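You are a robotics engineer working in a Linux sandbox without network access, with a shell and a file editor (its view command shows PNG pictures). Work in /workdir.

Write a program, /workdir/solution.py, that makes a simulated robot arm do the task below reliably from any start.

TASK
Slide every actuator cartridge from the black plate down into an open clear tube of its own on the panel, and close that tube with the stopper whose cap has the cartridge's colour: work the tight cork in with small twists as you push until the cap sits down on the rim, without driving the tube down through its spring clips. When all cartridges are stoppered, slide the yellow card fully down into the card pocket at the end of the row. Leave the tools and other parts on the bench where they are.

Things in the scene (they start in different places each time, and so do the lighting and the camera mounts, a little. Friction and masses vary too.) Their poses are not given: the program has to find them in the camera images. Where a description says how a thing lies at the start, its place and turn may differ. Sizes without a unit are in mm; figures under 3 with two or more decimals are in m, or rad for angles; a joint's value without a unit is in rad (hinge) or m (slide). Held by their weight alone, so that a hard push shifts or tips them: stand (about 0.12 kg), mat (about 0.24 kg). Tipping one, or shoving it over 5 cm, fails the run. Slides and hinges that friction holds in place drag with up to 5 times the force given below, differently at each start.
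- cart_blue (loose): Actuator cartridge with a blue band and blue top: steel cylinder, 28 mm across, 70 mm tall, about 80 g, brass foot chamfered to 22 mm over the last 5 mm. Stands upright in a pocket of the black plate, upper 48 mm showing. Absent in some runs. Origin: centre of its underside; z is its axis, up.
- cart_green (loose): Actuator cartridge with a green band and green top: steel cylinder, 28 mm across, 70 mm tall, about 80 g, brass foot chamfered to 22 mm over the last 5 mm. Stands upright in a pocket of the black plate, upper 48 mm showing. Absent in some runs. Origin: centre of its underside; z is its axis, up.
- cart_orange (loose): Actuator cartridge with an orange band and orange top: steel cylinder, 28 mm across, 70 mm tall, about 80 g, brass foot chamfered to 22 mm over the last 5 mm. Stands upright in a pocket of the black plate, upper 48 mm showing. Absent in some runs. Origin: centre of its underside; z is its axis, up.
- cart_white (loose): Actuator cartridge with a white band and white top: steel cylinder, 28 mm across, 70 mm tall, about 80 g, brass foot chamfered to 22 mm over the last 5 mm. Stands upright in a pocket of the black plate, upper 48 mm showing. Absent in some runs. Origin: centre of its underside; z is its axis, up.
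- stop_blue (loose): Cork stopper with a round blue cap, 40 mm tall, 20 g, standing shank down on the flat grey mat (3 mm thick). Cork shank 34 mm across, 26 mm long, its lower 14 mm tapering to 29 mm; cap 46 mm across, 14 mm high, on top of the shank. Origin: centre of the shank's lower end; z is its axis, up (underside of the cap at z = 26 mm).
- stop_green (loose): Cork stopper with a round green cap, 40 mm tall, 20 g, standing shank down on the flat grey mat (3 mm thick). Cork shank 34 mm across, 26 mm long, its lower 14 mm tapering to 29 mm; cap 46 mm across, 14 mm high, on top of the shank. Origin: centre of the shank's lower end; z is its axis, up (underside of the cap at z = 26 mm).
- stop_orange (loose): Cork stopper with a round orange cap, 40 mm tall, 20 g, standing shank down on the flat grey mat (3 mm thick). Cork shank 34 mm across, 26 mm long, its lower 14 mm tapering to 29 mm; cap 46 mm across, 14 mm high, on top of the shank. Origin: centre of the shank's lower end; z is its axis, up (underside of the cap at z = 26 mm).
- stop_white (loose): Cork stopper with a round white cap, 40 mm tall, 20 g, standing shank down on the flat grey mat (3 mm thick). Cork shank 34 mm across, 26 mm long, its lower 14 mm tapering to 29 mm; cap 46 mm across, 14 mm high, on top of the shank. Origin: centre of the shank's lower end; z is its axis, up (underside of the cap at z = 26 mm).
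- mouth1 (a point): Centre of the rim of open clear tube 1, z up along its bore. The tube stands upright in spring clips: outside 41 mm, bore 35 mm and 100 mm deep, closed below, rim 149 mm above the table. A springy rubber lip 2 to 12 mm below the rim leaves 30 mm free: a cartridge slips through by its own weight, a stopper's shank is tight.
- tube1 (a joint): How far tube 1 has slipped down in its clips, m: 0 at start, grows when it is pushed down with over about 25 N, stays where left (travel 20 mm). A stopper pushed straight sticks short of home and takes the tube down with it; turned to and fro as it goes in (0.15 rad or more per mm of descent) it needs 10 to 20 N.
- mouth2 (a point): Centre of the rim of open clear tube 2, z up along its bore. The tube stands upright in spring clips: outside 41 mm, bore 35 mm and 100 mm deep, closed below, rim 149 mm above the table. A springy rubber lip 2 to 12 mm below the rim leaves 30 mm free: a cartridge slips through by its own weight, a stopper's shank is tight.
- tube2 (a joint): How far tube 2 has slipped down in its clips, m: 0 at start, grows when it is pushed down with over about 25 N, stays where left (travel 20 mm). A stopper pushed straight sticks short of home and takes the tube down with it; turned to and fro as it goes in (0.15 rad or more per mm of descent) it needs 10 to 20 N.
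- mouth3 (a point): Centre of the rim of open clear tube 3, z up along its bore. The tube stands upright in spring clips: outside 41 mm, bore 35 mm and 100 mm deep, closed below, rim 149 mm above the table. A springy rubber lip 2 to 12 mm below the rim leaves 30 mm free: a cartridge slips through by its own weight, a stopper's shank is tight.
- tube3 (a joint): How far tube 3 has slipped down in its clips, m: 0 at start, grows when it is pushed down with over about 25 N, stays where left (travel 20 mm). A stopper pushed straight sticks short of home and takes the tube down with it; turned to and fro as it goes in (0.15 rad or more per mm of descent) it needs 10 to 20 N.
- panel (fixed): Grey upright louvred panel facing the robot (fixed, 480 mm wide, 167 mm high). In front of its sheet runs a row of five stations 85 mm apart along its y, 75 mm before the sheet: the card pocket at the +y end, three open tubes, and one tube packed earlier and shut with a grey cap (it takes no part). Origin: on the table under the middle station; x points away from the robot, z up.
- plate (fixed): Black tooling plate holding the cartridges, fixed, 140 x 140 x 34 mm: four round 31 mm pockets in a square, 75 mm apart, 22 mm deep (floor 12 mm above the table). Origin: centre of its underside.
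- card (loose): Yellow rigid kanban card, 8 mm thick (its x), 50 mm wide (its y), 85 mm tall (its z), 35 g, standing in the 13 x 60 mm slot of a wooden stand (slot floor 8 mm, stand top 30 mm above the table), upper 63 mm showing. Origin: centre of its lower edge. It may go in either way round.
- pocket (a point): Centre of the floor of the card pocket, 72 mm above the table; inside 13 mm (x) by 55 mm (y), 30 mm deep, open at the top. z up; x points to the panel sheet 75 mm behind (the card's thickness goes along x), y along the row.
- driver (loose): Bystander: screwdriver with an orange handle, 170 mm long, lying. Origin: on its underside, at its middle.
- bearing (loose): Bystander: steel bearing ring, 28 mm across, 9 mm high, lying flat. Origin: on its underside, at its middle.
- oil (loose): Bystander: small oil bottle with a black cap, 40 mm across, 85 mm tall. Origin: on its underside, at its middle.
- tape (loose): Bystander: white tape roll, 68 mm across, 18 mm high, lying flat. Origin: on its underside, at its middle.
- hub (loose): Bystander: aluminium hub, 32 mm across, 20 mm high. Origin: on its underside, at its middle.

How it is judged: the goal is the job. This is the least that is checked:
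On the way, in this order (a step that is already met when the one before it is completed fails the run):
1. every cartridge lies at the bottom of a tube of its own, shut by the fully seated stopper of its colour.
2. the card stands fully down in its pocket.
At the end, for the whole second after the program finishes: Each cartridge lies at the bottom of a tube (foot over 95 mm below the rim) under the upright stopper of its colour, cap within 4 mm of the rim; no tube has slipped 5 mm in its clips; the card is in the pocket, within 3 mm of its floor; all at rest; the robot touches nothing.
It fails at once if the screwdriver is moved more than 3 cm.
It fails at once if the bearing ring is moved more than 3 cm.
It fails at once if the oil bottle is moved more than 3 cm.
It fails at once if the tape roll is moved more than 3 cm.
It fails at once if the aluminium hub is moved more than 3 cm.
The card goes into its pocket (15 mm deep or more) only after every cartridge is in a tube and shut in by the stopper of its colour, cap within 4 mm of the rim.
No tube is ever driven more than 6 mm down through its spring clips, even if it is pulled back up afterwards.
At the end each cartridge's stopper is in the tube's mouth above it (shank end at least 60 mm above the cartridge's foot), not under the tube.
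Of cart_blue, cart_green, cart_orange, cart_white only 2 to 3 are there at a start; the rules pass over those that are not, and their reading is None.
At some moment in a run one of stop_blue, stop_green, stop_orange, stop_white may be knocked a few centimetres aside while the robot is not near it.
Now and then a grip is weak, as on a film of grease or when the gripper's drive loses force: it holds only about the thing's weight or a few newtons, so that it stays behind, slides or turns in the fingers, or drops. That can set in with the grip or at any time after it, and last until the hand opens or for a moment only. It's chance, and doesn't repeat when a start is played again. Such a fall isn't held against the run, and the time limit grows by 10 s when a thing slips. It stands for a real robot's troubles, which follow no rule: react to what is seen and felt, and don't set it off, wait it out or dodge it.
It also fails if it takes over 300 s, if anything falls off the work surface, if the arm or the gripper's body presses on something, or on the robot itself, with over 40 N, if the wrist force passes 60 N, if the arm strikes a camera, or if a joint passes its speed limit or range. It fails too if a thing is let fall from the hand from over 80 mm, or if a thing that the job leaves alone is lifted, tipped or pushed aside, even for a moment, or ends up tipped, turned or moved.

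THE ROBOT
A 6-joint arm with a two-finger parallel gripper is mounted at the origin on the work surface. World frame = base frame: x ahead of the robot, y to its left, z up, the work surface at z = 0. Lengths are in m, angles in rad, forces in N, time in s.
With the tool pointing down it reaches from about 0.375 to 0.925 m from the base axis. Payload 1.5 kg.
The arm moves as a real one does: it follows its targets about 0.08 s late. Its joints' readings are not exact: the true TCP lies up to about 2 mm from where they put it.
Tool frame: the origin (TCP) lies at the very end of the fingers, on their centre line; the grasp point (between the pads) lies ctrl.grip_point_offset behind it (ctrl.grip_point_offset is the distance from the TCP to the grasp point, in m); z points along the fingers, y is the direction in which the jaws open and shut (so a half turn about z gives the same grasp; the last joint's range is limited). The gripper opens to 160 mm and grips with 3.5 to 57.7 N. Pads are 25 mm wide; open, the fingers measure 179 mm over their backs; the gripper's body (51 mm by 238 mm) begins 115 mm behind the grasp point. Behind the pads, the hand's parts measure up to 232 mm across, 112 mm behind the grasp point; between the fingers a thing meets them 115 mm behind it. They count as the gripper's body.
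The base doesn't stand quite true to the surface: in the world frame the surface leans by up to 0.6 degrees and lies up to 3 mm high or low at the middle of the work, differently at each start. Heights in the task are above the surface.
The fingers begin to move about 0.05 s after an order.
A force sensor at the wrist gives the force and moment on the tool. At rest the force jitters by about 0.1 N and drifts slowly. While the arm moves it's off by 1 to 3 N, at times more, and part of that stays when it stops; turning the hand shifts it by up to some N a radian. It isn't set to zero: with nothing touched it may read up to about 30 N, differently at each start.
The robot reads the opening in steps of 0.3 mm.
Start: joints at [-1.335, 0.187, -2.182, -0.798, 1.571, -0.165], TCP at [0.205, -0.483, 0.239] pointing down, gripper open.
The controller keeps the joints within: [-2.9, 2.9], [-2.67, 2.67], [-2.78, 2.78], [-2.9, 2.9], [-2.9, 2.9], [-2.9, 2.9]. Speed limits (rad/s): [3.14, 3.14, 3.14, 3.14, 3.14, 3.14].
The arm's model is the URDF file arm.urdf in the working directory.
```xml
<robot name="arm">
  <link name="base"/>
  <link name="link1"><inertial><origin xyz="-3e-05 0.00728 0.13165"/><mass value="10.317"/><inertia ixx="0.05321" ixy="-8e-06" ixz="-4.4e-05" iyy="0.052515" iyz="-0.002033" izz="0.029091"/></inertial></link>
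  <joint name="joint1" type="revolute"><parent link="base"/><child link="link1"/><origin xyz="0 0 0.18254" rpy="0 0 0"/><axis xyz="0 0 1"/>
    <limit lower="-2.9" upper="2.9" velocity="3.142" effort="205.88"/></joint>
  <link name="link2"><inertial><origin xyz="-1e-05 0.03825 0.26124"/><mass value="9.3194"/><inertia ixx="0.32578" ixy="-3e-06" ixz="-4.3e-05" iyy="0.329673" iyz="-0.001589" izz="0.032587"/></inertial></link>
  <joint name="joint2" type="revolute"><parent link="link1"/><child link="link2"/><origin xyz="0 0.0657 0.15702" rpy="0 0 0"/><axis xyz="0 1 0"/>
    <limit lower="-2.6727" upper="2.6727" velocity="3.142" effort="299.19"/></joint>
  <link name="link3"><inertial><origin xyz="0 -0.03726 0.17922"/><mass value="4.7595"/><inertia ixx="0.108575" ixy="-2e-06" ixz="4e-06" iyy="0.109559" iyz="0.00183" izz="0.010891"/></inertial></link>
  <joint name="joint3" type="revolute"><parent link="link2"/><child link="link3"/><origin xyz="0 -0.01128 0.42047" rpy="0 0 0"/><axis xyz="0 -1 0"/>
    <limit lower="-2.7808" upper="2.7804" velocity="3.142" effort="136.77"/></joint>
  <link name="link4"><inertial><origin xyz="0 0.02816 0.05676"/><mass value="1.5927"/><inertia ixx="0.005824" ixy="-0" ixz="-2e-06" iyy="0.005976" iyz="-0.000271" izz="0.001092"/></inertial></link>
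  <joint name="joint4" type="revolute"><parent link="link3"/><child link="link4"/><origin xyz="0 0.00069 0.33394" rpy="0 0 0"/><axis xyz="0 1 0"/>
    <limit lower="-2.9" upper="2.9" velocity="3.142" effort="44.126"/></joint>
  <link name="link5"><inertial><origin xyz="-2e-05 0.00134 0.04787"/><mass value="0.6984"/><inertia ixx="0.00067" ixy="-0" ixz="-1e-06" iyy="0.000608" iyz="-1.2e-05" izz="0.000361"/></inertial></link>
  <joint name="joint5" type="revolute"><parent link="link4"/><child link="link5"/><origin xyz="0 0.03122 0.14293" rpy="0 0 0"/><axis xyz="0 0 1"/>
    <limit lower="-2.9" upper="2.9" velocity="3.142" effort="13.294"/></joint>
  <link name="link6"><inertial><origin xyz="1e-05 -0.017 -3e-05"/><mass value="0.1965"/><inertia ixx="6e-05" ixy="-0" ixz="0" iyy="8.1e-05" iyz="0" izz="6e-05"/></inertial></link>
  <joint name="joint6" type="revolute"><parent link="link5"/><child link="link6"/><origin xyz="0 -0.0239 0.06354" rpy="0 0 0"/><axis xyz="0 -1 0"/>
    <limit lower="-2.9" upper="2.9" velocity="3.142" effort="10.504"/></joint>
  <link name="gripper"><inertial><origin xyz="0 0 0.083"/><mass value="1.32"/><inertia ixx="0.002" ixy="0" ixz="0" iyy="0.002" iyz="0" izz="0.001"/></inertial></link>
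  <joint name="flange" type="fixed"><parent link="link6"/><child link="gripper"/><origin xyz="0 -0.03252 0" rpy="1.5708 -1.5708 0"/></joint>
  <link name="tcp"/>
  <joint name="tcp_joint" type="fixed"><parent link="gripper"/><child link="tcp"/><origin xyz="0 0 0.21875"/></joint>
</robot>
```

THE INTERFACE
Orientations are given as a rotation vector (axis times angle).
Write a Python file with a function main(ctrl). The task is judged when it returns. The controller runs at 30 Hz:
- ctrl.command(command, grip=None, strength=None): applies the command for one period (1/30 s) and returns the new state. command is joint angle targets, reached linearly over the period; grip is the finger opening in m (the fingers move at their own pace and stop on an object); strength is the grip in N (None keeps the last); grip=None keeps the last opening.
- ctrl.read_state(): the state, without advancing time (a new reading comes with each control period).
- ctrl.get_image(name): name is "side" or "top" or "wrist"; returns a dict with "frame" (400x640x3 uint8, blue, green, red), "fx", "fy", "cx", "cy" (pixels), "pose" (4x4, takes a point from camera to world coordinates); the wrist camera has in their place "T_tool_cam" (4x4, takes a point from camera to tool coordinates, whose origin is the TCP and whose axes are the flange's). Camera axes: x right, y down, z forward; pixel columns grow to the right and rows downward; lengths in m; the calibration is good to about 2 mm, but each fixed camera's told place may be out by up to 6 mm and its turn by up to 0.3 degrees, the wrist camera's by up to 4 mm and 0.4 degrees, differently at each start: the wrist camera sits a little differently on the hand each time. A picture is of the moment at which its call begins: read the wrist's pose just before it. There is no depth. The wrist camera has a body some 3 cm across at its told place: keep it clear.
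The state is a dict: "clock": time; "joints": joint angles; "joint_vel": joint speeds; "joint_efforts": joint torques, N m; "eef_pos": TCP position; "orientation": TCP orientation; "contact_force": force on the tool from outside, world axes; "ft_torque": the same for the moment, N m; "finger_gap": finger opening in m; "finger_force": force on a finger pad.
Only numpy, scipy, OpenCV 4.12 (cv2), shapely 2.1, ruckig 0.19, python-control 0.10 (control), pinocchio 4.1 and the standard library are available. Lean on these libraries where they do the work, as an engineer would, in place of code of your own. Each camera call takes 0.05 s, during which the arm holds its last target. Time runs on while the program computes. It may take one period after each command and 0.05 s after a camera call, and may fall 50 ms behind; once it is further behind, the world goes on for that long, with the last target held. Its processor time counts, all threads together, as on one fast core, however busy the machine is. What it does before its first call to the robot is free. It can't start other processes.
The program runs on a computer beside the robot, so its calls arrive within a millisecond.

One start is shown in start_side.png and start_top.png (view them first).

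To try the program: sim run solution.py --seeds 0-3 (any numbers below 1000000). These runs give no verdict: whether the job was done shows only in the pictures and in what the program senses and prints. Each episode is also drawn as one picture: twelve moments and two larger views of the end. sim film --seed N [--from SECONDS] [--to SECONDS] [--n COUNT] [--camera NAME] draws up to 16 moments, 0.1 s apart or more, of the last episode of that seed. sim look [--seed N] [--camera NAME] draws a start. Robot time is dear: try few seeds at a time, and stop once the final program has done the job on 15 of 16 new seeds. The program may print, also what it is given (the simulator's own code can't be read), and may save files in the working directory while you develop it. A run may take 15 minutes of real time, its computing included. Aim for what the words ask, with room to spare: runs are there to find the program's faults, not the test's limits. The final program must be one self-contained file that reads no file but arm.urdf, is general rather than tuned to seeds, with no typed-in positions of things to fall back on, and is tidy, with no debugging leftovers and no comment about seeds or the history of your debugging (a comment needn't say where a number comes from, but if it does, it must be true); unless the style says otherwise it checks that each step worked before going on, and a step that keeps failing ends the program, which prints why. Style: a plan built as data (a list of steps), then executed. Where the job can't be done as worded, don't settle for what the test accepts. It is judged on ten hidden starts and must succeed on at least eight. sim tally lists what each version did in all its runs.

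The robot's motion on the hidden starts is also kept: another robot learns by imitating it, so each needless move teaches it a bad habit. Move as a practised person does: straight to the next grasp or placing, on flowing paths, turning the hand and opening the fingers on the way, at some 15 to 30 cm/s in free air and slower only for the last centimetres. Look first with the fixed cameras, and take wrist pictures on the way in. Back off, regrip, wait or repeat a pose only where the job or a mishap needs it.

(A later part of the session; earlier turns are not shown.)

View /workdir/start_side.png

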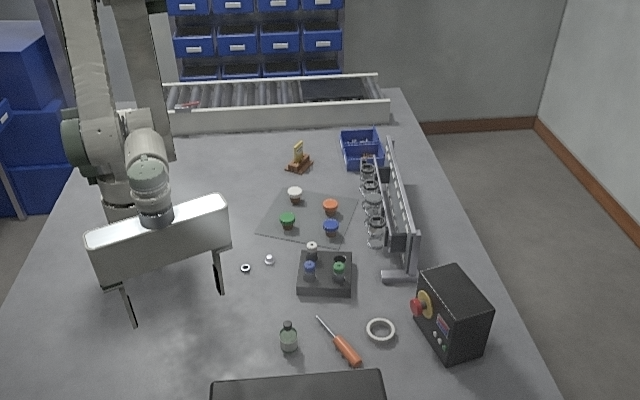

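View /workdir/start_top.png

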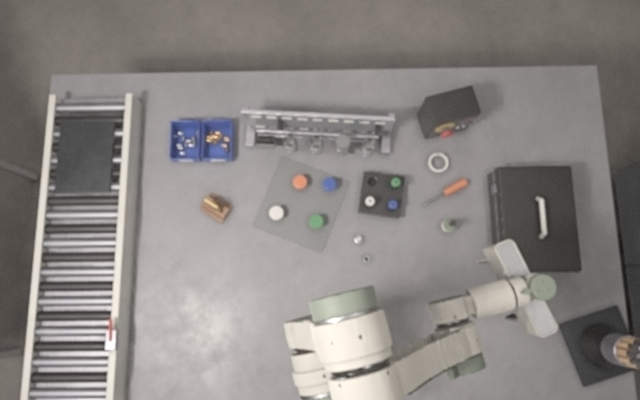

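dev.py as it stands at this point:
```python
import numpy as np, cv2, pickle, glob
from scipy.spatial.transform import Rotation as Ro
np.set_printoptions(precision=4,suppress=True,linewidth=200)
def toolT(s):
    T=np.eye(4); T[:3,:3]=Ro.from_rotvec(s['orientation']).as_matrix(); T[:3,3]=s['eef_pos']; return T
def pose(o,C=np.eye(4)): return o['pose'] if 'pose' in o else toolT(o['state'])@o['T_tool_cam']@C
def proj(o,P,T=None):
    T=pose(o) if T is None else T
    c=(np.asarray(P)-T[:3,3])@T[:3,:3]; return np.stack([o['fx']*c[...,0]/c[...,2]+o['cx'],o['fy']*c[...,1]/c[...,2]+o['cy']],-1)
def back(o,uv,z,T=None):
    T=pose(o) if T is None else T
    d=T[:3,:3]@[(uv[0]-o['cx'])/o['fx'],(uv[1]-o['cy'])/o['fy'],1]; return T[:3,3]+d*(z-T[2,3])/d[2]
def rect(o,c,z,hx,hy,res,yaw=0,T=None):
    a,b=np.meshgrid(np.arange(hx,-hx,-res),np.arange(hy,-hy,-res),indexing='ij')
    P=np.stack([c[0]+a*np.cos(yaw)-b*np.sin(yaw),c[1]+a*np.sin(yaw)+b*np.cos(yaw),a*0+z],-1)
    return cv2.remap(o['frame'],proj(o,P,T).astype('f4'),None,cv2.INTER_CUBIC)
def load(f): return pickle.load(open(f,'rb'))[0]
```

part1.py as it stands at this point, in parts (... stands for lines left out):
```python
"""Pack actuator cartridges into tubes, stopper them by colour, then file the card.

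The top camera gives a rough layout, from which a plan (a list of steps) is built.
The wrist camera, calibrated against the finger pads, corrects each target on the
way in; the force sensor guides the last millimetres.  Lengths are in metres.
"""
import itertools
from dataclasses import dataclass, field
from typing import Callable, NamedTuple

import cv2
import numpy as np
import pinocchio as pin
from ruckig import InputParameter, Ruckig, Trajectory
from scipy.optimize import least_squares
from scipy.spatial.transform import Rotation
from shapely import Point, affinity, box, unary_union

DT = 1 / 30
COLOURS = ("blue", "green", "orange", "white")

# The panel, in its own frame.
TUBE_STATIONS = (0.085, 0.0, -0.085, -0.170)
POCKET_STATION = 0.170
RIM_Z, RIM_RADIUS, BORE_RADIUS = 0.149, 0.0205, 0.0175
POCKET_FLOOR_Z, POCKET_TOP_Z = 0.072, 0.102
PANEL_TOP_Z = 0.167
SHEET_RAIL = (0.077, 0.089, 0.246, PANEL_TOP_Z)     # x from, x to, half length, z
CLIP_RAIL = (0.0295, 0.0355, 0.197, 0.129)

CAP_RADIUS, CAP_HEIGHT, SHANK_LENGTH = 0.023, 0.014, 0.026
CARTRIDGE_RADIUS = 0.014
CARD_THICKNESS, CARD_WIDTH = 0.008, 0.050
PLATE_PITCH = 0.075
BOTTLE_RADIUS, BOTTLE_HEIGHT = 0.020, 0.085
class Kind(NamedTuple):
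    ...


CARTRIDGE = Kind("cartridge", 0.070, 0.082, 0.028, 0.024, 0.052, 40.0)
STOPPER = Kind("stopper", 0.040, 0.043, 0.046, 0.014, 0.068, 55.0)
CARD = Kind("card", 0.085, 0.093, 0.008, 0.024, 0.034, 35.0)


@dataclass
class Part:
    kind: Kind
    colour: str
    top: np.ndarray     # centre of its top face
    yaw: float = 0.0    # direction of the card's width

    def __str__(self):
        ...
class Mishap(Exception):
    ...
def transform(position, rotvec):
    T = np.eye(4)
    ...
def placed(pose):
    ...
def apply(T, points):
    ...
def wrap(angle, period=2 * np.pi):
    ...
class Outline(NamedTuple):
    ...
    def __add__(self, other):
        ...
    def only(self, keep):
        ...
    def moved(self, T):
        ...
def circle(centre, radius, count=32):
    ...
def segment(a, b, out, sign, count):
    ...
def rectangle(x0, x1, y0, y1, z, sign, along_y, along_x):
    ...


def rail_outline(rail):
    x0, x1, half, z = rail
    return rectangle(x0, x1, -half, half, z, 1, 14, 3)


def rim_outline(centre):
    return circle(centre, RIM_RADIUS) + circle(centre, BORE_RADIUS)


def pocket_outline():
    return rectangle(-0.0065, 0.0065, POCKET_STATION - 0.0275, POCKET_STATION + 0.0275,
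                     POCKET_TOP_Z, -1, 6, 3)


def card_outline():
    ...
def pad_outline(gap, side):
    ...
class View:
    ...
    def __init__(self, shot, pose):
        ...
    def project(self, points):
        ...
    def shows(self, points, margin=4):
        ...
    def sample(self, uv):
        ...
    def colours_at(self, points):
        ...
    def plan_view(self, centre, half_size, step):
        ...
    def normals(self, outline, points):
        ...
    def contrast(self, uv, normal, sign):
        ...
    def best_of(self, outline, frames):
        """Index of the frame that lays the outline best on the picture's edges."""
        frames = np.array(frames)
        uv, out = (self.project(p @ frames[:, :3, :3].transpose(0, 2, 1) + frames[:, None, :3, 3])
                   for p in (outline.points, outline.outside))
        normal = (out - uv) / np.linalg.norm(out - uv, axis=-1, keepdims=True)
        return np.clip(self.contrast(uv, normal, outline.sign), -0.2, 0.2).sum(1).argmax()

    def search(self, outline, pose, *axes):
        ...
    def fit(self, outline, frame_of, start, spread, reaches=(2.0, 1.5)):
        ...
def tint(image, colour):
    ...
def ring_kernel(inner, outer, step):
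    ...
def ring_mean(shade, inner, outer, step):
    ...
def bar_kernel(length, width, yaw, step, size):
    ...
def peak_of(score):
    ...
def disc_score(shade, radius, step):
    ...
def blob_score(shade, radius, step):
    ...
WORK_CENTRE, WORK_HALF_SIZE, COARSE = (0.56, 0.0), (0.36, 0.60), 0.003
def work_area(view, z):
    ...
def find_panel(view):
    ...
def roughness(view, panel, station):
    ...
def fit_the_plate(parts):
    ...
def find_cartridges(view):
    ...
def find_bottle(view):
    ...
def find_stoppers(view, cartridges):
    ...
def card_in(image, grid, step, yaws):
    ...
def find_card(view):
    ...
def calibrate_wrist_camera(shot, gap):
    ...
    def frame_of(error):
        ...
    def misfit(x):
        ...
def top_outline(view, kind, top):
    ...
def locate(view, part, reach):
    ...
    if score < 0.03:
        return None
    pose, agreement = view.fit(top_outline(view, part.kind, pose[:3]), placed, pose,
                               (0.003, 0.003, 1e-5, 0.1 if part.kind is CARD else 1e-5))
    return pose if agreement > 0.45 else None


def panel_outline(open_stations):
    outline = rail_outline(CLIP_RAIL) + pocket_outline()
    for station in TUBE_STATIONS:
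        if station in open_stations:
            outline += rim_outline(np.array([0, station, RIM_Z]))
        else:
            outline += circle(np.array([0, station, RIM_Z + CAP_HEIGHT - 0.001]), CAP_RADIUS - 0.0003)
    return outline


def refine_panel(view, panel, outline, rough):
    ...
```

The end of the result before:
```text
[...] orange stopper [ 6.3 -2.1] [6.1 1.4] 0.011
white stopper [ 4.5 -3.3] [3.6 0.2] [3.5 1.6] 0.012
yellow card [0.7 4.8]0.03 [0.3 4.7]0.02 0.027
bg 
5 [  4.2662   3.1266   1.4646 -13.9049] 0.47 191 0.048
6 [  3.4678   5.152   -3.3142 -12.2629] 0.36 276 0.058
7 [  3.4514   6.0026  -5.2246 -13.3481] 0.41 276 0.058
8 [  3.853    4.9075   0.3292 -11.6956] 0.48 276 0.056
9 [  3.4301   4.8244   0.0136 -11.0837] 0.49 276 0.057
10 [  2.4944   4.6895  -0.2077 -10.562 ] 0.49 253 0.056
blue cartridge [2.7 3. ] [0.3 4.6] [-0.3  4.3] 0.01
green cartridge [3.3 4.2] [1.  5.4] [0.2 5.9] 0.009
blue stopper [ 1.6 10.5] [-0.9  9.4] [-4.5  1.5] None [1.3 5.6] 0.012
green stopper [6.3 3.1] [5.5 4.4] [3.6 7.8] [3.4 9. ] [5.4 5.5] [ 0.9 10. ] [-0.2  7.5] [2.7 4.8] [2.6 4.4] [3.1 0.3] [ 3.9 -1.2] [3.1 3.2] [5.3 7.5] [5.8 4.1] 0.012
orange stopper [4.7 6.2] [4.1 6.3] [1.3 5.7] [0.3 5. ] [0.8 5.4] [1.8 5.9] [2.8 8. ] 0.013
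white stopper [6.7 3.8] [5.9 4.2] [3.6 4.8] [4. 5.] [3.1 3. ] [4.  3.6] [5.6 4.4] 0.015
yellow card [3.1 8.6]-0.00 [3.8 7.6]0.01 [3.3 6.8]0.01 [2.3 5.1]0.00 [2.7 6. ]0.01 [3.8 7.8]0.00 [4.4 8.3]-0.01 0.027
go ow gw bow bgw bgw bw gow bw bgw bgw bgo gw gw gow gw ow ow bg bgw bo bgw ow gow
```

```bash
cd /workdir; cat > t9.py <<'E'
from part1 import *
from dev import load,glob,toolT
rows=[]
for f,ii in (('p2',(6,8)),('p209497',(6,8)),('p248256',(7,8))):
    L=load(f'data/{f}.pkl'); v=View(L[0],L[0]['pose']); p=find_panel(v); C,_=calibrate_wrist_camera(L[2],L[2]['state']['finger_gap'])
    op=sorted(TUBE_STATIONS,key=lambda s:roughness(v,p,s))[1:]
    for i in ii:
        o=L[i]; w=View(o,toolT(o['state'])@C); ol=panel_outline(op); ol=ol.only(w.shows(apply(placed(p),ol.points)))
        q,a=refine_panel(w,p,ol,True); uv=w.project(apply(placed(q),ol.points)); c=np.maximum(uv.min(0).astype(int)-8,0)
        im=cv2.resize(o['frame'][c[1]:c[1]+70,c[0]:c[0]+400],None,fx=4,fy=4,interpolation=cv2.INTER_CUBIC)
        for x in ((uv-c+.5)*4-.5).round().astype(int): cv2.circle(im,tuple(x),1,(0,0,255),-1)
        rows.append(im)
cv2.imwrite('m.png',np.vstack(rows))
E
python3 t9.py
```

View /workdir/m.png

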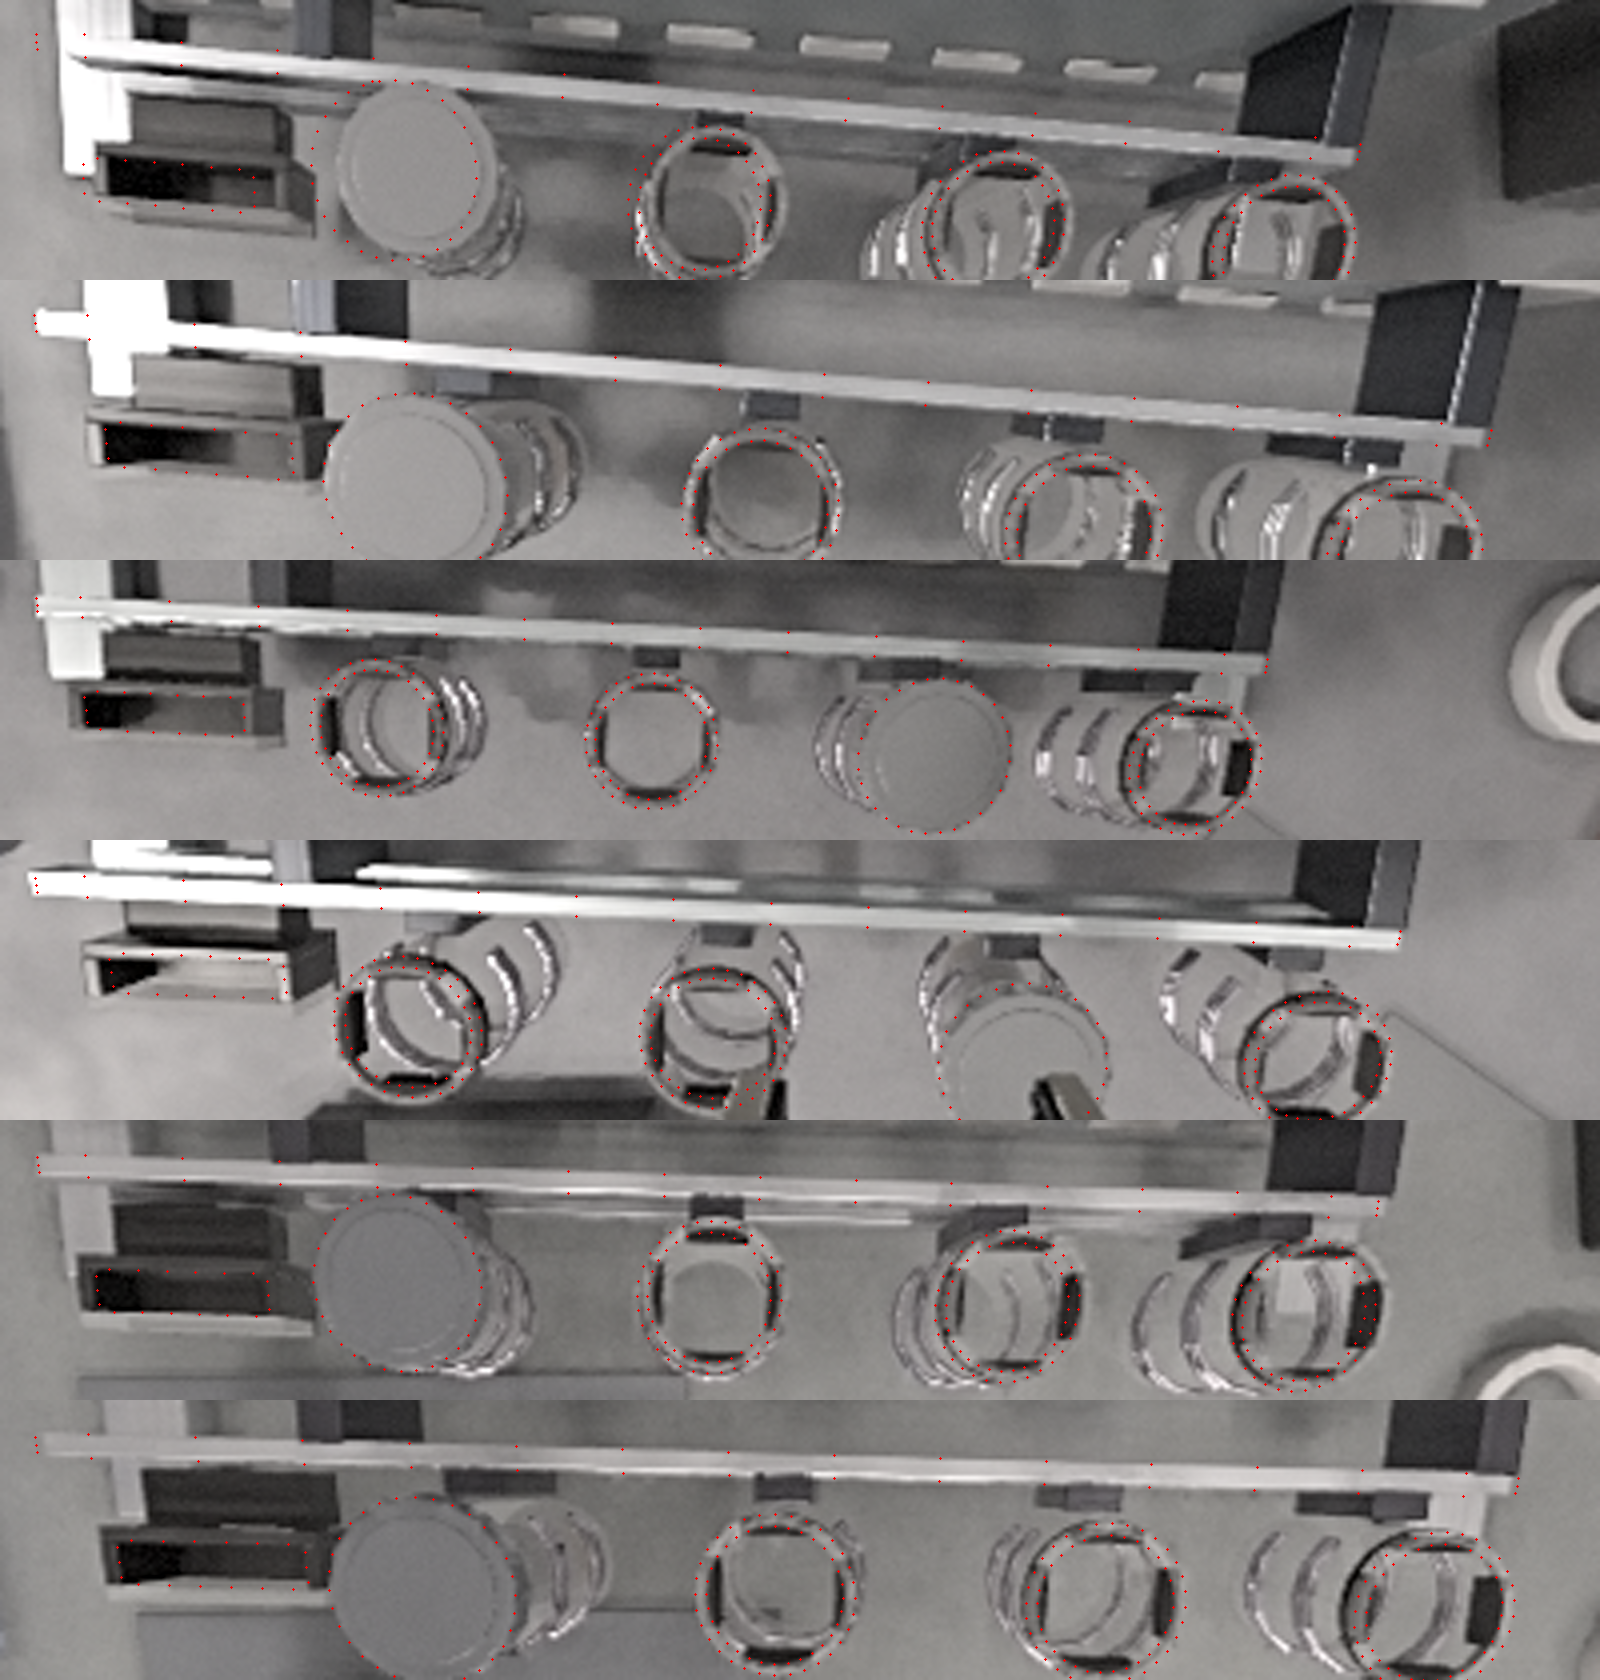

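```bash
cd /workdir; python3 - <<'E'
s=open('part1.py').read()
a=s.index('def rim_outline'); b=s.index('def pocket_outline')
s=s[:a]+'''def mouth_outline(centre, eye):
    """An open tube's rim and the four dark pads of its lip, as seen from eye."""
    outline = circle(centre, RIM_RADIUS, 24) + circle(centre, BORE_RADIUS, 24)
    for out in np.array([(1, 0, 0), (0, 1, 0), (-1, 0, 0), (0, -1, 0)]):
        face_shows = (eye - centre) @ out < LIP_RADIUS
        middle = centre + LIP_RADIUS * out - (0, 0, 0.012 if face_shows else 0.002)
        half = 0.005 * np.array([-out[1], out[0], 0])
        outline += segment(middle - half, middle + half, -out, -1, 5)
    return outline


'''+s[b:]
s=s.replace("RIM_Z, RIM_RADIUS, BORE_RADIUS = 0.149, 0.0205, 0.0175","RIM_Z, RIM_RADIUS, BORE_RADIUS, LIP_RADIUS = 0.149, 0.0205, 0.0175, 0.015")
s=s.replace("def panel_outline(open_stations)","def panel_outline(open_stations, eye)").replace("rim_outline(np.array([0, station, RIM_Z]))","mouth_outline(np.array([0, station, RIM_Z]), eye)")
s=s.replace("-0.2, 0.2).sum(1)","-0.12, 0.12).sum(1)")
open('part1.py','w').write(s)
E
cat > part2.py <<'E'


# -------------------------------------------------------------------- motion

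TRAVEL_SPEED, CLIMB_SPEED, ENTRY_SPEED, TURN_SPEED = 0.27, 0.20, 0.07, 1.5
MIN_REACH = 0.39
BENCH_CLUTTER_Z = 0.095     # the tallest things in front of the panel
UP = np.array([0, 0, 1.0, 0, 0])


def hand_rotation(yaw, lean):
    """Fingers down, tool x (the camera's side) at yaw, the body leaning back from it."""
    return Rotation.from_euler("ZYX", (yaw, -lean, np.pi)).as_matrix()


class Stroke:
    """A jerk-limited displacement (x, y, z, yaw, lean) from rest to rest.
    Strokes that overlap in time add up to a flowing path."""

    def __init__(self, shift, speed, bulge=0.0):
        self.shift, self.bulge, self.start = np.array(shift, float), bulge, 0.0
        scale = max(np.linalg.norm(self.shift[:3]), np.linalg.norm(self.shift[3:]) * speed / TURN_SPEED, 1e-6)
        limits, self.profile = InputParameter(1), Trajectory(1)
        limits.target_position = [1.0]
        limits.max_velocity, limits.max_acceleration, limits.max_jerk = ([v / scale] for v in (speed, 1.0, 6.0))
        Ruckig(1).calculate(limits, self.profile)
        self.duration = self.profile.duration

    @property
    def end(self):
        return self.start + self.duration

    def at(self, time):
        s = self.profile.at_time(min(max(time - self.start, 0), self.duration))[0][0]
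        return self.shift * s + self.bulge * 4 * s * (1 - s)

    def sampled(self):
        times = np.linspace(0, self.duration, 40)
        return times, np.array([self.at(self.start + t) for t in times])


class Arm:
    """Plays strokes on the robot.  Poses are (x, y, z, yaw, lean) of the fingertips."""

    def __init__(self, ctrl):
        self.ctrl = ctrl
        self.model = pin.buildModelFromUrdf("arm.urdf")
        self.data, self.tcp = self.model.createData(), self.model.getFrameId("tcp")
        self.state = ctrl.read_state()
        self.joints = self.state["joints"].copy()
        x_axis = self.tool[:3, 0]
        self.base = np.r_[self.tool[:3, 3], np.arctan2(x_axis[1], x_axis[0]), np.arcsin(x_axis[2])]
        self.time, self.strokes = 0.0, []
        self.opening, self.strength, self.held_width = None, None, None
        self.force_zero = self.state["contact_force"]

    @property
    def tool(self):
        return transform(self.state["eef_pos"], self.state["orientation"])

    @property
    def force(self):
        return self.state["contact_force"] - self.force_zero

    @property
    def pose(self):
        return self.base + sum(stroke.at(self.time) for stroke in self.strokes)

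    @property
    def goal(self):
        return self.base + sum(stroke.shift for stroke in self.strokes)

    @property
    def end(self):
        return max([self.time] + [stroke.end for stroke in self.strokes])

    def solve(self, pose):
        """Joint angles for a pose, by Newton steps from the present ones; None if out of range."""
        target, q = pin.SE3(hand_rotation(*pose[3:]), pose[:3]), self.joints
        for _ in range(40):
            pin.framesForwardKinematics(self.model, self.data, q)
            error = pin.log6(self.data.oMf[self.tcp].actInv(target)).vector
            if np.abs(error).max() < 1e-6:
                return q if np.all(np.abs(q) < self.model.upperPositionLimit - 0.03) else None
            step = np.linalg.solve(pin.computeFrameJacobian(self.model, self.data, q, self.tcp), error)
            q = q + step * min(1, 0.3 / np.abs(step).max())
        return None

    def tick(self):
        self.time += DT
        joints = self.solve(self.pose)
        if joints is None:
            self.halt()
            raise Mishap("the path is out of the arm's range")
        self.joints = self.joints + np.clip(joints - self.joints, -2.7 * DT, 2.7 * DT)
        self.state = self.ctrl.command(self.joints, grip=self.opening, strength=self.strength)
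        self.base = self.base + sum(s.shift for s in self.strokes if s.end <= self.time)
        self.strokes = [s for s in self.strokes if s.end > self.time]
        if self.held_width and self.state["finger_gap"] < 0.6 * self.held_width:
            self.held_width = None
            raise Mishap("it slipped out of the fingers")

    def add(self, stroke, start=0.0):
        stroke.start = max(start, self.time)
        self.strokes.append(stroke)
        return stroke

    def run(self, until=None):
        until = self.end if until is None else until
        while self.time < until - 1e-6:
            self.tick()

    def wait(self, seconds):
        self.run(self.time + seconds)

    def halt(self):
        self.base, self.strokes = self.pose, []

    def brake(self):
        """Give up the planned path and come smoothly to rest."""
        before = self.base + sum(stroke.at(self.time - DT) for stroke in self.strokes)
        self.halt()
        step = self.base - before
        for share in np.linspace(1, 0, 7)[1:]:
            self.base = self.base + share * step
            self.tick()

    def zero_force(self, ticks=3):
        readings = []
        for _ in range(ticks):
            self.tick()
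            readings.append(self.state["contact_force"])
        self.force_zero = np.mean(readings, axis=0)

    def close_on(self, kind):
        self.opening, self.strength = 0.0, kind.strength
        for _ in range(30):
            self.tick()
            if self.state["finger_force"] > 0.6 * kind.strength or self.state["finger_gap"] < 0.5 * kind.width:
                break
        if abs(self.state["finger_gap"] - kind.width) > 0.003:
            raise Mishap(f"the fingers closed to {self.state['finger_gap'] * 1000:.0f} mm")
        self.held_width = kind.width

    def release(self, opening):
        self.opening, self.held_width = opening, None
        for _ in range(20):
            self.tick()
            if self.state["finger_gap"] > opening - 0.004:
                break

    def travel(self, goal, exit_z, floor):
        """Queue an up, across and down path to goal, its corners rounded as far as the
        height floor(points) allows.  The hand goes straight up as far as exit_z."""
        start = self.goal
        middle = (start + goal)[:2] / 2
        bulge = np.r_[middle * max(MIN_REACH / np.linalg.norm(middle) - 1, 0), 0, 0, 0]
        across = Stroke((goal - start) * (1 - UP), TRAVEL_SPEED, bulge)
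        times, path = across.sampled()
        path = (start + path)[:, :2]
        need = floor(path, exit_z + np.linalg.norm(path - start[:2], axis=1),
                     goal[2] + np.linalg.norm(path - goal[:2], axis=1))
        cruise = max(need.max(), start[2], goal[2])
        up, down = Stroke(UP * (cruise - start[2]), CLIMB_SPEED), Stroke(UP * (goal[2] - cruise), CLIMB_SPEED)
        up_times, rise = up.sampled()
        down_times, fall = down.sampled()
        self.add(up, self.end)
        self.add(across, up.start + np.max(np.interp(need - start[2], rise[:, 2], up_times) - times))
        self.add(down, max(up.end, across.start + np.max(times - np.interp(cruise - need, -fall[:, 2], down_times))))


# ---------------------------------------------------------------------- the job

HOVER = 0.022               # height of the last look above what the hand then enters
PUSH_LIMIT = 19.0           # the clips give at about 25 N
TWIST_ANGLE, TWIST_RATE, TWIST_PER_METRE = 0.25, 9.0, 260.0
ATTEMPTS = 4


class Job:
    """What is known of the bench, and the skills that the plan's steps name."""

    def __init__(self, ctrl):
        self.arm = Arm(ctrl)
        self.ctrl = ctrl
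        top = self.top_view()
        self.camera, agreement = calibrate_wrist_camera(ctrl.get_image("wrist"), self.arm.state["finger_gap"])
        self.panel = find_panel(top)
        self.open_stations = sorted(TUBE_STATIONS, key=lambda s: roughness(top, self.panel, s))[1:]
        self.cartridges = find_cartridges(top)
        self.stoppers = {part.colour: part for part in find_stoppers(top, self.cartridges)}
        self.card = find_card(top)
        self.bottle = find_bottle(top)
        if agreement < 0.5:
            raise Mishap("the wrist camera does not show the finger pads")
        if not self.cartridges or not self.card or any(c.colour not in self.stoppers for c in self.cartridges):
            raise Mishap("the top camera does not show all the parts")
        self.on_bench = [*self.cartridges, *self.stoppers.values(), self.card]
        self.panel_seen = False
        self.mouths = {}                    # rim centres measured from close by
        self.exit_z = 0.0                   # fingertip height from which the hand may go sideways
        self.grip = np.zeros(3)             # top of the held part, in the tool frame

    # Seeing

    def top_view(self):
        shot = self.ctrl.get_image("top")
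        return View(shot, shot["pose"])

    def wrist_view(self):
        self.arm.state = self.ctrl.read_state()
        return View(self.ctrl.get_image("wrist"), self.arm.tool @ self.camera)

    def on_panel(self, x, y, z):
        return apply(placed(self.panel), (x, y, z))

    def mouth(self, station):
        return self.mouths.get(station, self.on_panel(0, station, RIM_Z))

    def unhidden(self, view, outline, pose, kind=None):
        """The part of an outline at pose that neither the hand nor the part it holds hides."""
        points = apply(placed(pose), outline.points)
        uv, keep = view.project(points), view.shows(points)
        half = self.arm.state["finger_gap"] / 2
        blocks = [((-0.014, 0.014), (s * half, s * (half + 0.014)), (-0.12, 0.001)) for s in (-1, 1)]
        blocks.append(((-0.03, 0.03), (-0.12, 0.12), (-0.13, -0.11)))
        if kind:
            reach = max(kind.width, CARD_WIDTH * (kind is CARD)) / 2 + 0.003
            blocks.append(((-reach, reach), (-half, half), (-kind.bite, kind.height - kind.bite)))
        for block in blocks:
            corners = view.project(apply(self.arm.tool, list(itertools.product(*block))))
            keep &= ~contains_xy(MultiPoint(corners).convex_hull, uv)
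        return outline.only(keep)

    def look_at_panel(self, kind):
        view = self.wrist_view()
        eye = apply(np.linalg.inv(placed(self.panel)), view.pose[:3, 3])
        outline = self.unhidden(view, panel_outline(self.open_stations, eye), self.panel, kind)
        pose, agreement = refine_panel(view, self.panel, outline, not self.panel_seen)
        print("panel", (pose - self.panel) * 1e3, agreement) #D
        if agreement > 0.3:
            self.panel, self.panel_seen = pose, True
        if not self.panel_seen:
            raise Mishap("the wrist camera does not show the tubes")

    def measure_mouth(self, view, station):
        pose = np.r_[self.on_panel(0, station, RIM_Z), self.panel[3]]
        eye = apply(np.linalg.inv(placed(pose)), view.pose[:3, 3])
        outline = self.unhidden(view, mouth_outline(np.zeros(3), eye), pose)
        found = view.search(outline, pose, (0, 0.003, 0.0005), (1, 0.003, 0.0005))
        found, agreement = view.fit(outline, placed, found, (0.002, 0.002, 1e-5, 1e-5), (1.5,))
        print("mouth", (found - pose) * 1e3, agreement) #D
        if agreement > 0.4:
            self.mouths[station] = found[:3]

    # Moving about

    def near_panel(self, points, margin=0.035):
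        local = apply(np.linalg.inv(placed(self.panel)), np.c_[points, np.zeros(len(points))])
        return (local[:, 0] > -CAP_RADIUS - margin) & (abs(local[:, 1]) < SHEET_RAIL[2] + margin)

    def travel(self, goal, hang=0.0):
        """Start for goal, with a part hanging this far below the fingertips."""
        def floor(path, from_start, from_goal):
            zone = self.near_panel(path)
            bench = np.minimum(np.minimum(from_start, from_goal), BENCH_CLUTTER_Z + hang + 0.015)
            panel = np.full(len(path), PANEL_TOP_Z + hang + 0.015)
            for end, slope in ((0, from_start), (-1, from_goal)):
                if zone[end]:
                    panel = np.minimum(panel, slope)
            return np.where(zone, panel, bench)

        self.arm.travel(goal, self.exit_z, floor)
        self.exit_z = 0.0

    def settle_on(self, goal, entry_z):
        """Shift the hover point over goal, and go down there once the shift is nearly made."""
        arm = self.arm
        shift = arm.add(Stroke((goal - arm.goal) * (1 - UP), TRAVEL_SPEED))
        lead = 0.3 if np.linalg.norm(shift.shift[:2]) < 0.01 else 0.12
        return arm.add(Stroke(UP * (entry_z - arm.goal[2]), 2 * ENTRY_SPEED), max(shift.end - lead, arm.end - 0.3))

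    def clear_z(self, part):
        """Height above which something may move sideways over a part's place."""
        if self.near_panel([part.top[:2]])[0]:
            return self.panel[2] + RIM_Z + CAP_HEIGHT
        return part.top[2]

    def choose_grasp(self, part):
        """The hand pose for a part that leaves the fingers and the body the most room."""
        kind = part.kind
        tip = part.top - (0, 0, kind.bite)
        if kind is CARD:
            nearest = self.panel[3] + np.pi / 2
            yaws = [nearest + wrap(part.yaw - nearest, np.pi)]
        else:
            yaws = self.panel[3] + np.arange(-1.4, 1.5, 0.2)
        low = [Point(p.top[:2]).buffer(CARD_WIDTH if p.kind is CARD else p.kind.width / 2, 4)
               for p in self.on_bench if p is not part and p.top[2] > tip[2] - 0.005]
        tubes = [Point(self.on_panel(0, s, 0)[:2]).buffer(CAP_RADIUS, 4) for s in TUBE_STATIONS]
        rack = footprint(-0.012, SHEET_RAIL[1], SHEET_RAIL[2], self.panel[:2], self.panel[3])
        tall = unary_union([*tubes, rack])
        low = unary_union([*low, tall, Point(self.bottle[:2]).buffer(BOTTLE_RADIUS, 4)])
        options = []
        for yaw, lean in itertools.product(yaws, (0.0, 0.1, 0.2, 0.3)):
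            room = footprint(-0.013, 0.013, kind.opening / 2 + 0.012, tip[:2], yaw).distance(low)
            if tip[2] + BODY_BEHIND_TIP < PANEL_TOP_Z + 0.008:
                back = BODY_BEHIND_TIP * np.sin(lean)
                room = min(room, footprint(-0.026 - back, 0.026 - back, 0.12, tip[:2], yaw).distance(tall))
            cost = 400 * max(0.010 - room, 0) + 0.5 * abs(yaw - self.panel[3]) + 4 * lean
            options.append((cost, yaw, lean))
        _, yaw, lean = min(options)
        grasp_point = tip + (0, 0, self.ctrl.grip_point_offset)
        return np.r_[grasp_point + hand_rotation(yaw, lean)[:, 2] * self.ctrl.grip_point_offset, yaw, lean]

    def holding_at(self, top, yaw):
        """The hand pose that puts the held part's top at a point."""
        lean = self.arm.goal[4]
        return np.r_[top - hand_rotation(yaw, lean) @ self.grip, yaw, lean]

    # Skills

    def pick(self, part):
        arm, kind = self.arm, part.kind
        grasp = self.choose_grasp(part)
        self.travel(grasp + UP * (self.clear_z(part) + HOVER + 0.015 - grasp[2]))
        arm.opening = max(kind.opening, min(arm.state["finger_gap"], STOPPER.opening))
        arm.run(arm.time + 0.5 * (arm.end - arm.time))
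        arm.opening = kind.opening
        arm.run(arm.end - 0.3)
        view = self.wrist_view()
        found = locate(view, part, 0.07 if kind is STOPPER else 0.025)
        if found is None:
            raise Mishap("it is not where it was")
        print(part, (found[:3] - part.top) * 1e3, found[3] - part.yaw, grasp[3:]) #D
        part.top, part.yaw = found[:3], found[3]
        grasp = self.choose_grasp(part)
        self.settle_on(grasp, grasp[2])
        arm.run()
        self.exit_z = part.top[2] + 0.005
        arm.close_on(kind)
        self.grip = hand_rotation(*grasp[3:]).T @ (part.top - grasp[:3])
        self.exit_z = grasp[2] + (0.027 if kind is not STOPPER else 0.008)
        if self.near_panel([part.top[:2]])[0]:
            self.exit_z = self.clear_z(part) + kind.height - kind.bite
        found = locate(self.wrist_view(), part, 0.01); print(" in hand", None if found is None else arm.tool[:3,:3].T@(found[:3] - part.top) * 1e3) #D

    def carry(self, part, target, yaw, look):
        """Bring the held part's foot over target(), looking at the panel on the way in if asked."""
        arm, kind = self.arm, part.kind
        self.travel(self.holding_at(target() + (0, 0, HOVER + kind.height), yaw), kind.height - kind.bite)
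        arm.run(arm.end - 0.3)
        if look:
            self.look_at_panel(kind)

    def feel_down(self, stroke, limit):
        """Run a downward stroke; stop and return True if something resists."""
        arm = self.arm
        while arm.time < stroke.end + 0.1:
            arm.tick()
            if arm.force[2] > limit:
                arm.halt()
                return True
        return False

    def slide_into_tube(self, part, station):
        arm = self.arm
        self.carry(part, lambda: self.mouth(station), self.panel[3], look=True)
        goal = self.holding_at(self.mouth(station) + (0, 0, part.kind.bite + 0.005), arm.goal[3])
        shift = arm.add(Stroke((goal - arm.goal) * (1 - UP), TRAVEL_SPEED))
        down = arm.add(Stroke(UP * (goal[2] - arm.goal[2]), ENTRY_SPEED), shift.end - 0.25)
        arm.run(down.start + 0.15)
        arm.zero_force()
        if self.feel_down(down, 8.0):
            raise Mishap("it caught on the rim")
        arm.release(STOPPER.opening)
        self.on_bench.remove(part)
        self.exit_z = goal[2] + 0.005
        view = self.wrist_view()
        self.measure_mouth(view, station)

    def twist_into_tube(self, part, station):
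        arm = self.arm
        self.carry(part, lambda: self.mouth(station), self.panel[3], look=False)
        yaw = arm.goal[3]
        seat = self.mouth(station) + (0, 0, CAP_HEIGHT)
        top = seat + (0, 0, SHANK_LENGTH - 0.002)
        down = arm.add(Stroke(self.holding_at(top, yaw) - arm.goal, ENTRY_SPEED), arm.end - 0.25)
        arm.run(down.start + 0.15)
        arm.zero_force()
        self.feel_down(down, 6.0)
        top = arm.pose[:3] + hand_rotation(*arm.pose[3:]) @ self.grip
        phase, twist, heights = 0.0, 0.0, []
        while True:
            phase += TWIST_RATE * DT
            turn = TWIST_ANGLE * min(phase / 1.5, 1) * np.sin(phase) - twist
            twist += turn
            force = arm.force
            top[2] -= abs(turn) / TWIST_PER_METRE * np.clip((PUSH_LIMIT - force[2]) / 4, -1, 1)
            top[:2] += 2e-5 * (force[:2] - np.clip(force[:2], -2, 2))
            arm.base = self.holding_at(top, yaw + twist)
            arm.tick()
            heights.append(top[2])
            print("  tw", round(twist,2), (top - seat) * 1e3, round((arm.state["eef_pos"][2]-arm.base[2])*1e3,2), force.round(1), round(arm.state["ft_torque"][2],2)) #D
            if len(heights) > 12 and heights[-12] - top[2] < 0.0003 or top[2] < seat[2] - 0.005:
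                break
        arm.release(STOPPER.opening)
        self.on_bench.remove(part)
        self.open_stations.remove(station)
        self.exit_z = seat[2] + 0.003
        part.top = seat
        found = locate(self.wrist_view(), part, 0.01); print(" seated", None if found is None else (found[:3] - part.top) * 1e3) #D

    def slide_into_pocket(self, part, station):
        arm = self.arm
        self.carry(part, lambda: self.on_panel(0, station, POCKET_TOP_Z + 0.01), self.panel[3] + np.pi / 2, look=False)
        floor = self.on_panel(0, station, POCKET_FLOOR_Z)
        goal = self.holding_at(floor + (0, 0, CARD.height - 0.004), arm.goal[3])
        down = arm.add(Stroke(goal - arm.goal, 0.04), arm.end - 0.25)
        arm.run(down.start + 0.15)
        arm.zero_force()
        print("card", self.feel_down(down, 5.0), (arm.pose - goal) * 1e3, arm.force) #D
        arm.release(CARD.opening)
        self.exit_z = arm.pose[2] + 0.03
        self.wrist_view()

    def withdraw(self):
        self.arm.add(Stroke(UP * 0.07, CLIMB_SPEED))
        self.arm.run()


BODY_BEHIND_TIP = 0.123


def footprint(x0, x1, half_width, origin, yaw):
    shape = affinity.rotate(box(x0, -half_width, x1, half_width), yaw, origin=(0, 0), use_radians=True)
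    return affinity.translate(shape, *origin)


# --------------------------------------------------------------------- the plan

class Step(NamedTuple):
    """Fetch a part and put it into a station with the given skill."""
    part: Part
    skill: Callable
    station: float


def build_plan(job):
    """Each cartridge followed by its stopper, in the shortest order; the card last."""
    def steps_for(cartridges, stations):
        steps = []
        for cartridge, station in zip(cartridges, stations):
            steps += [Step(cartridge, Job.slide_into_tube, station),
                      Step(job.stoppers[cartridge.colour], Job.twist_into_tube, station)]
        return steps + [Step(job.card, Job.slide_into_pocket, POCKET_STATION)]

    def length(steps):
        stops = [p[:2] for step in steps for p in (step.part.top, job.mouth(step.station))]
        return np.linalg.norm(np.diff([job.arm.pose[:2], *stops], axis=0), axis=1).sum()

    return min((steps_for(cartridges, stations)
                for cartridges in itertools.permutations(job.cartridges)
                for stations in itertools.permutations(job.open_stations, len(cartridges))), key=length)


def execute(job, step):
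    job.pick(step.part)
    step.skill(job, step.part, step.station)


def main(ctrl):
    try:
        job = Job(ctrl)
        for step in build_plan(job):
            execute(job, step)
        job.withdraw()
        print("Done: every cartridge is stoppered and the card is in its pocket.")
    except Mishap as mishap:
        print(f"Stopped: {mishap}.")
E
cat > rec.py <<'E'


_main = main
def main(ctrl):
    import pickle, builtins
    np.set_printoptions(precision=2, suppress=True, linewidth=200)
    shots, log = [], []
    class Rec:
        grip_point_offset = ctrl.grip_point_offset
        def read_state(s): return ctrl.read_state()
        def command(s, q, grip=None, strength=None):
            st = ctrl.command(q, grip=grip, strength=strength); log.append((q, grip, st)); return st
        def get_image(s, n):
            st = ctrl.read_state(); im = ctrl.get_image(n); shots.append(dict(im, name=n, state=st, tick=len(log))); return im
    globals()["print"] = lambda *a: builtins.print(f"[{ctrl.read_state()['clock']:.1f} #{len(shots)-1}]", *a)
    try:
        _main(Rec())
    finally:
        k = int(abs(shots[0]["pose"][0, 3]) * 1e6); builtins.print("rec", k)
        pickle.dump((shots, log), open(f"runs/{k}.pkl", "wb"))
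E
mkdir -p runs; sed -i 's/^from shapely import .*/from shapely import MultiPoint, Point, affinity, box, contains_xy, unary_union/; s/^@dataclass$/@dataclass(eq=False)/; s/import dataclass, field/import dataclass/' part1.py
cat > mk.sh <<'E'
cat part1.py part2.py rec.py > trial.py
cat part1.py part2.py | grep -v '#D$' > solution.py
E
sh mk.sh; sim run trial.py --seeds 2
```

```text
seed 2: ran (7.72 s, 0.14 s of it while the program computed)
  peaks (forces smoothed over 0.04 s; joint_speed as a share of its limit): {'wrist_N': 18.0, 'joint_speed': 0.32}
  printed:
    [2.8 #2] blue cartridge [-5.77  0.24  0.  ] -4.885930758853065e-10 [-0.07  0.  ]
    [3.8 #3]  in hand [-1.32 -0.84 -0.  ]
    [5.8 #4] panel [-3.39 -5.82  5.89 -0.91] 0.42585551330798477
    [6.4 #4] Stopped: it caught on the rim.
    rec 207710
seed 2 drawn, picture: /workdir/pics/film_33_2.png
1 run
```

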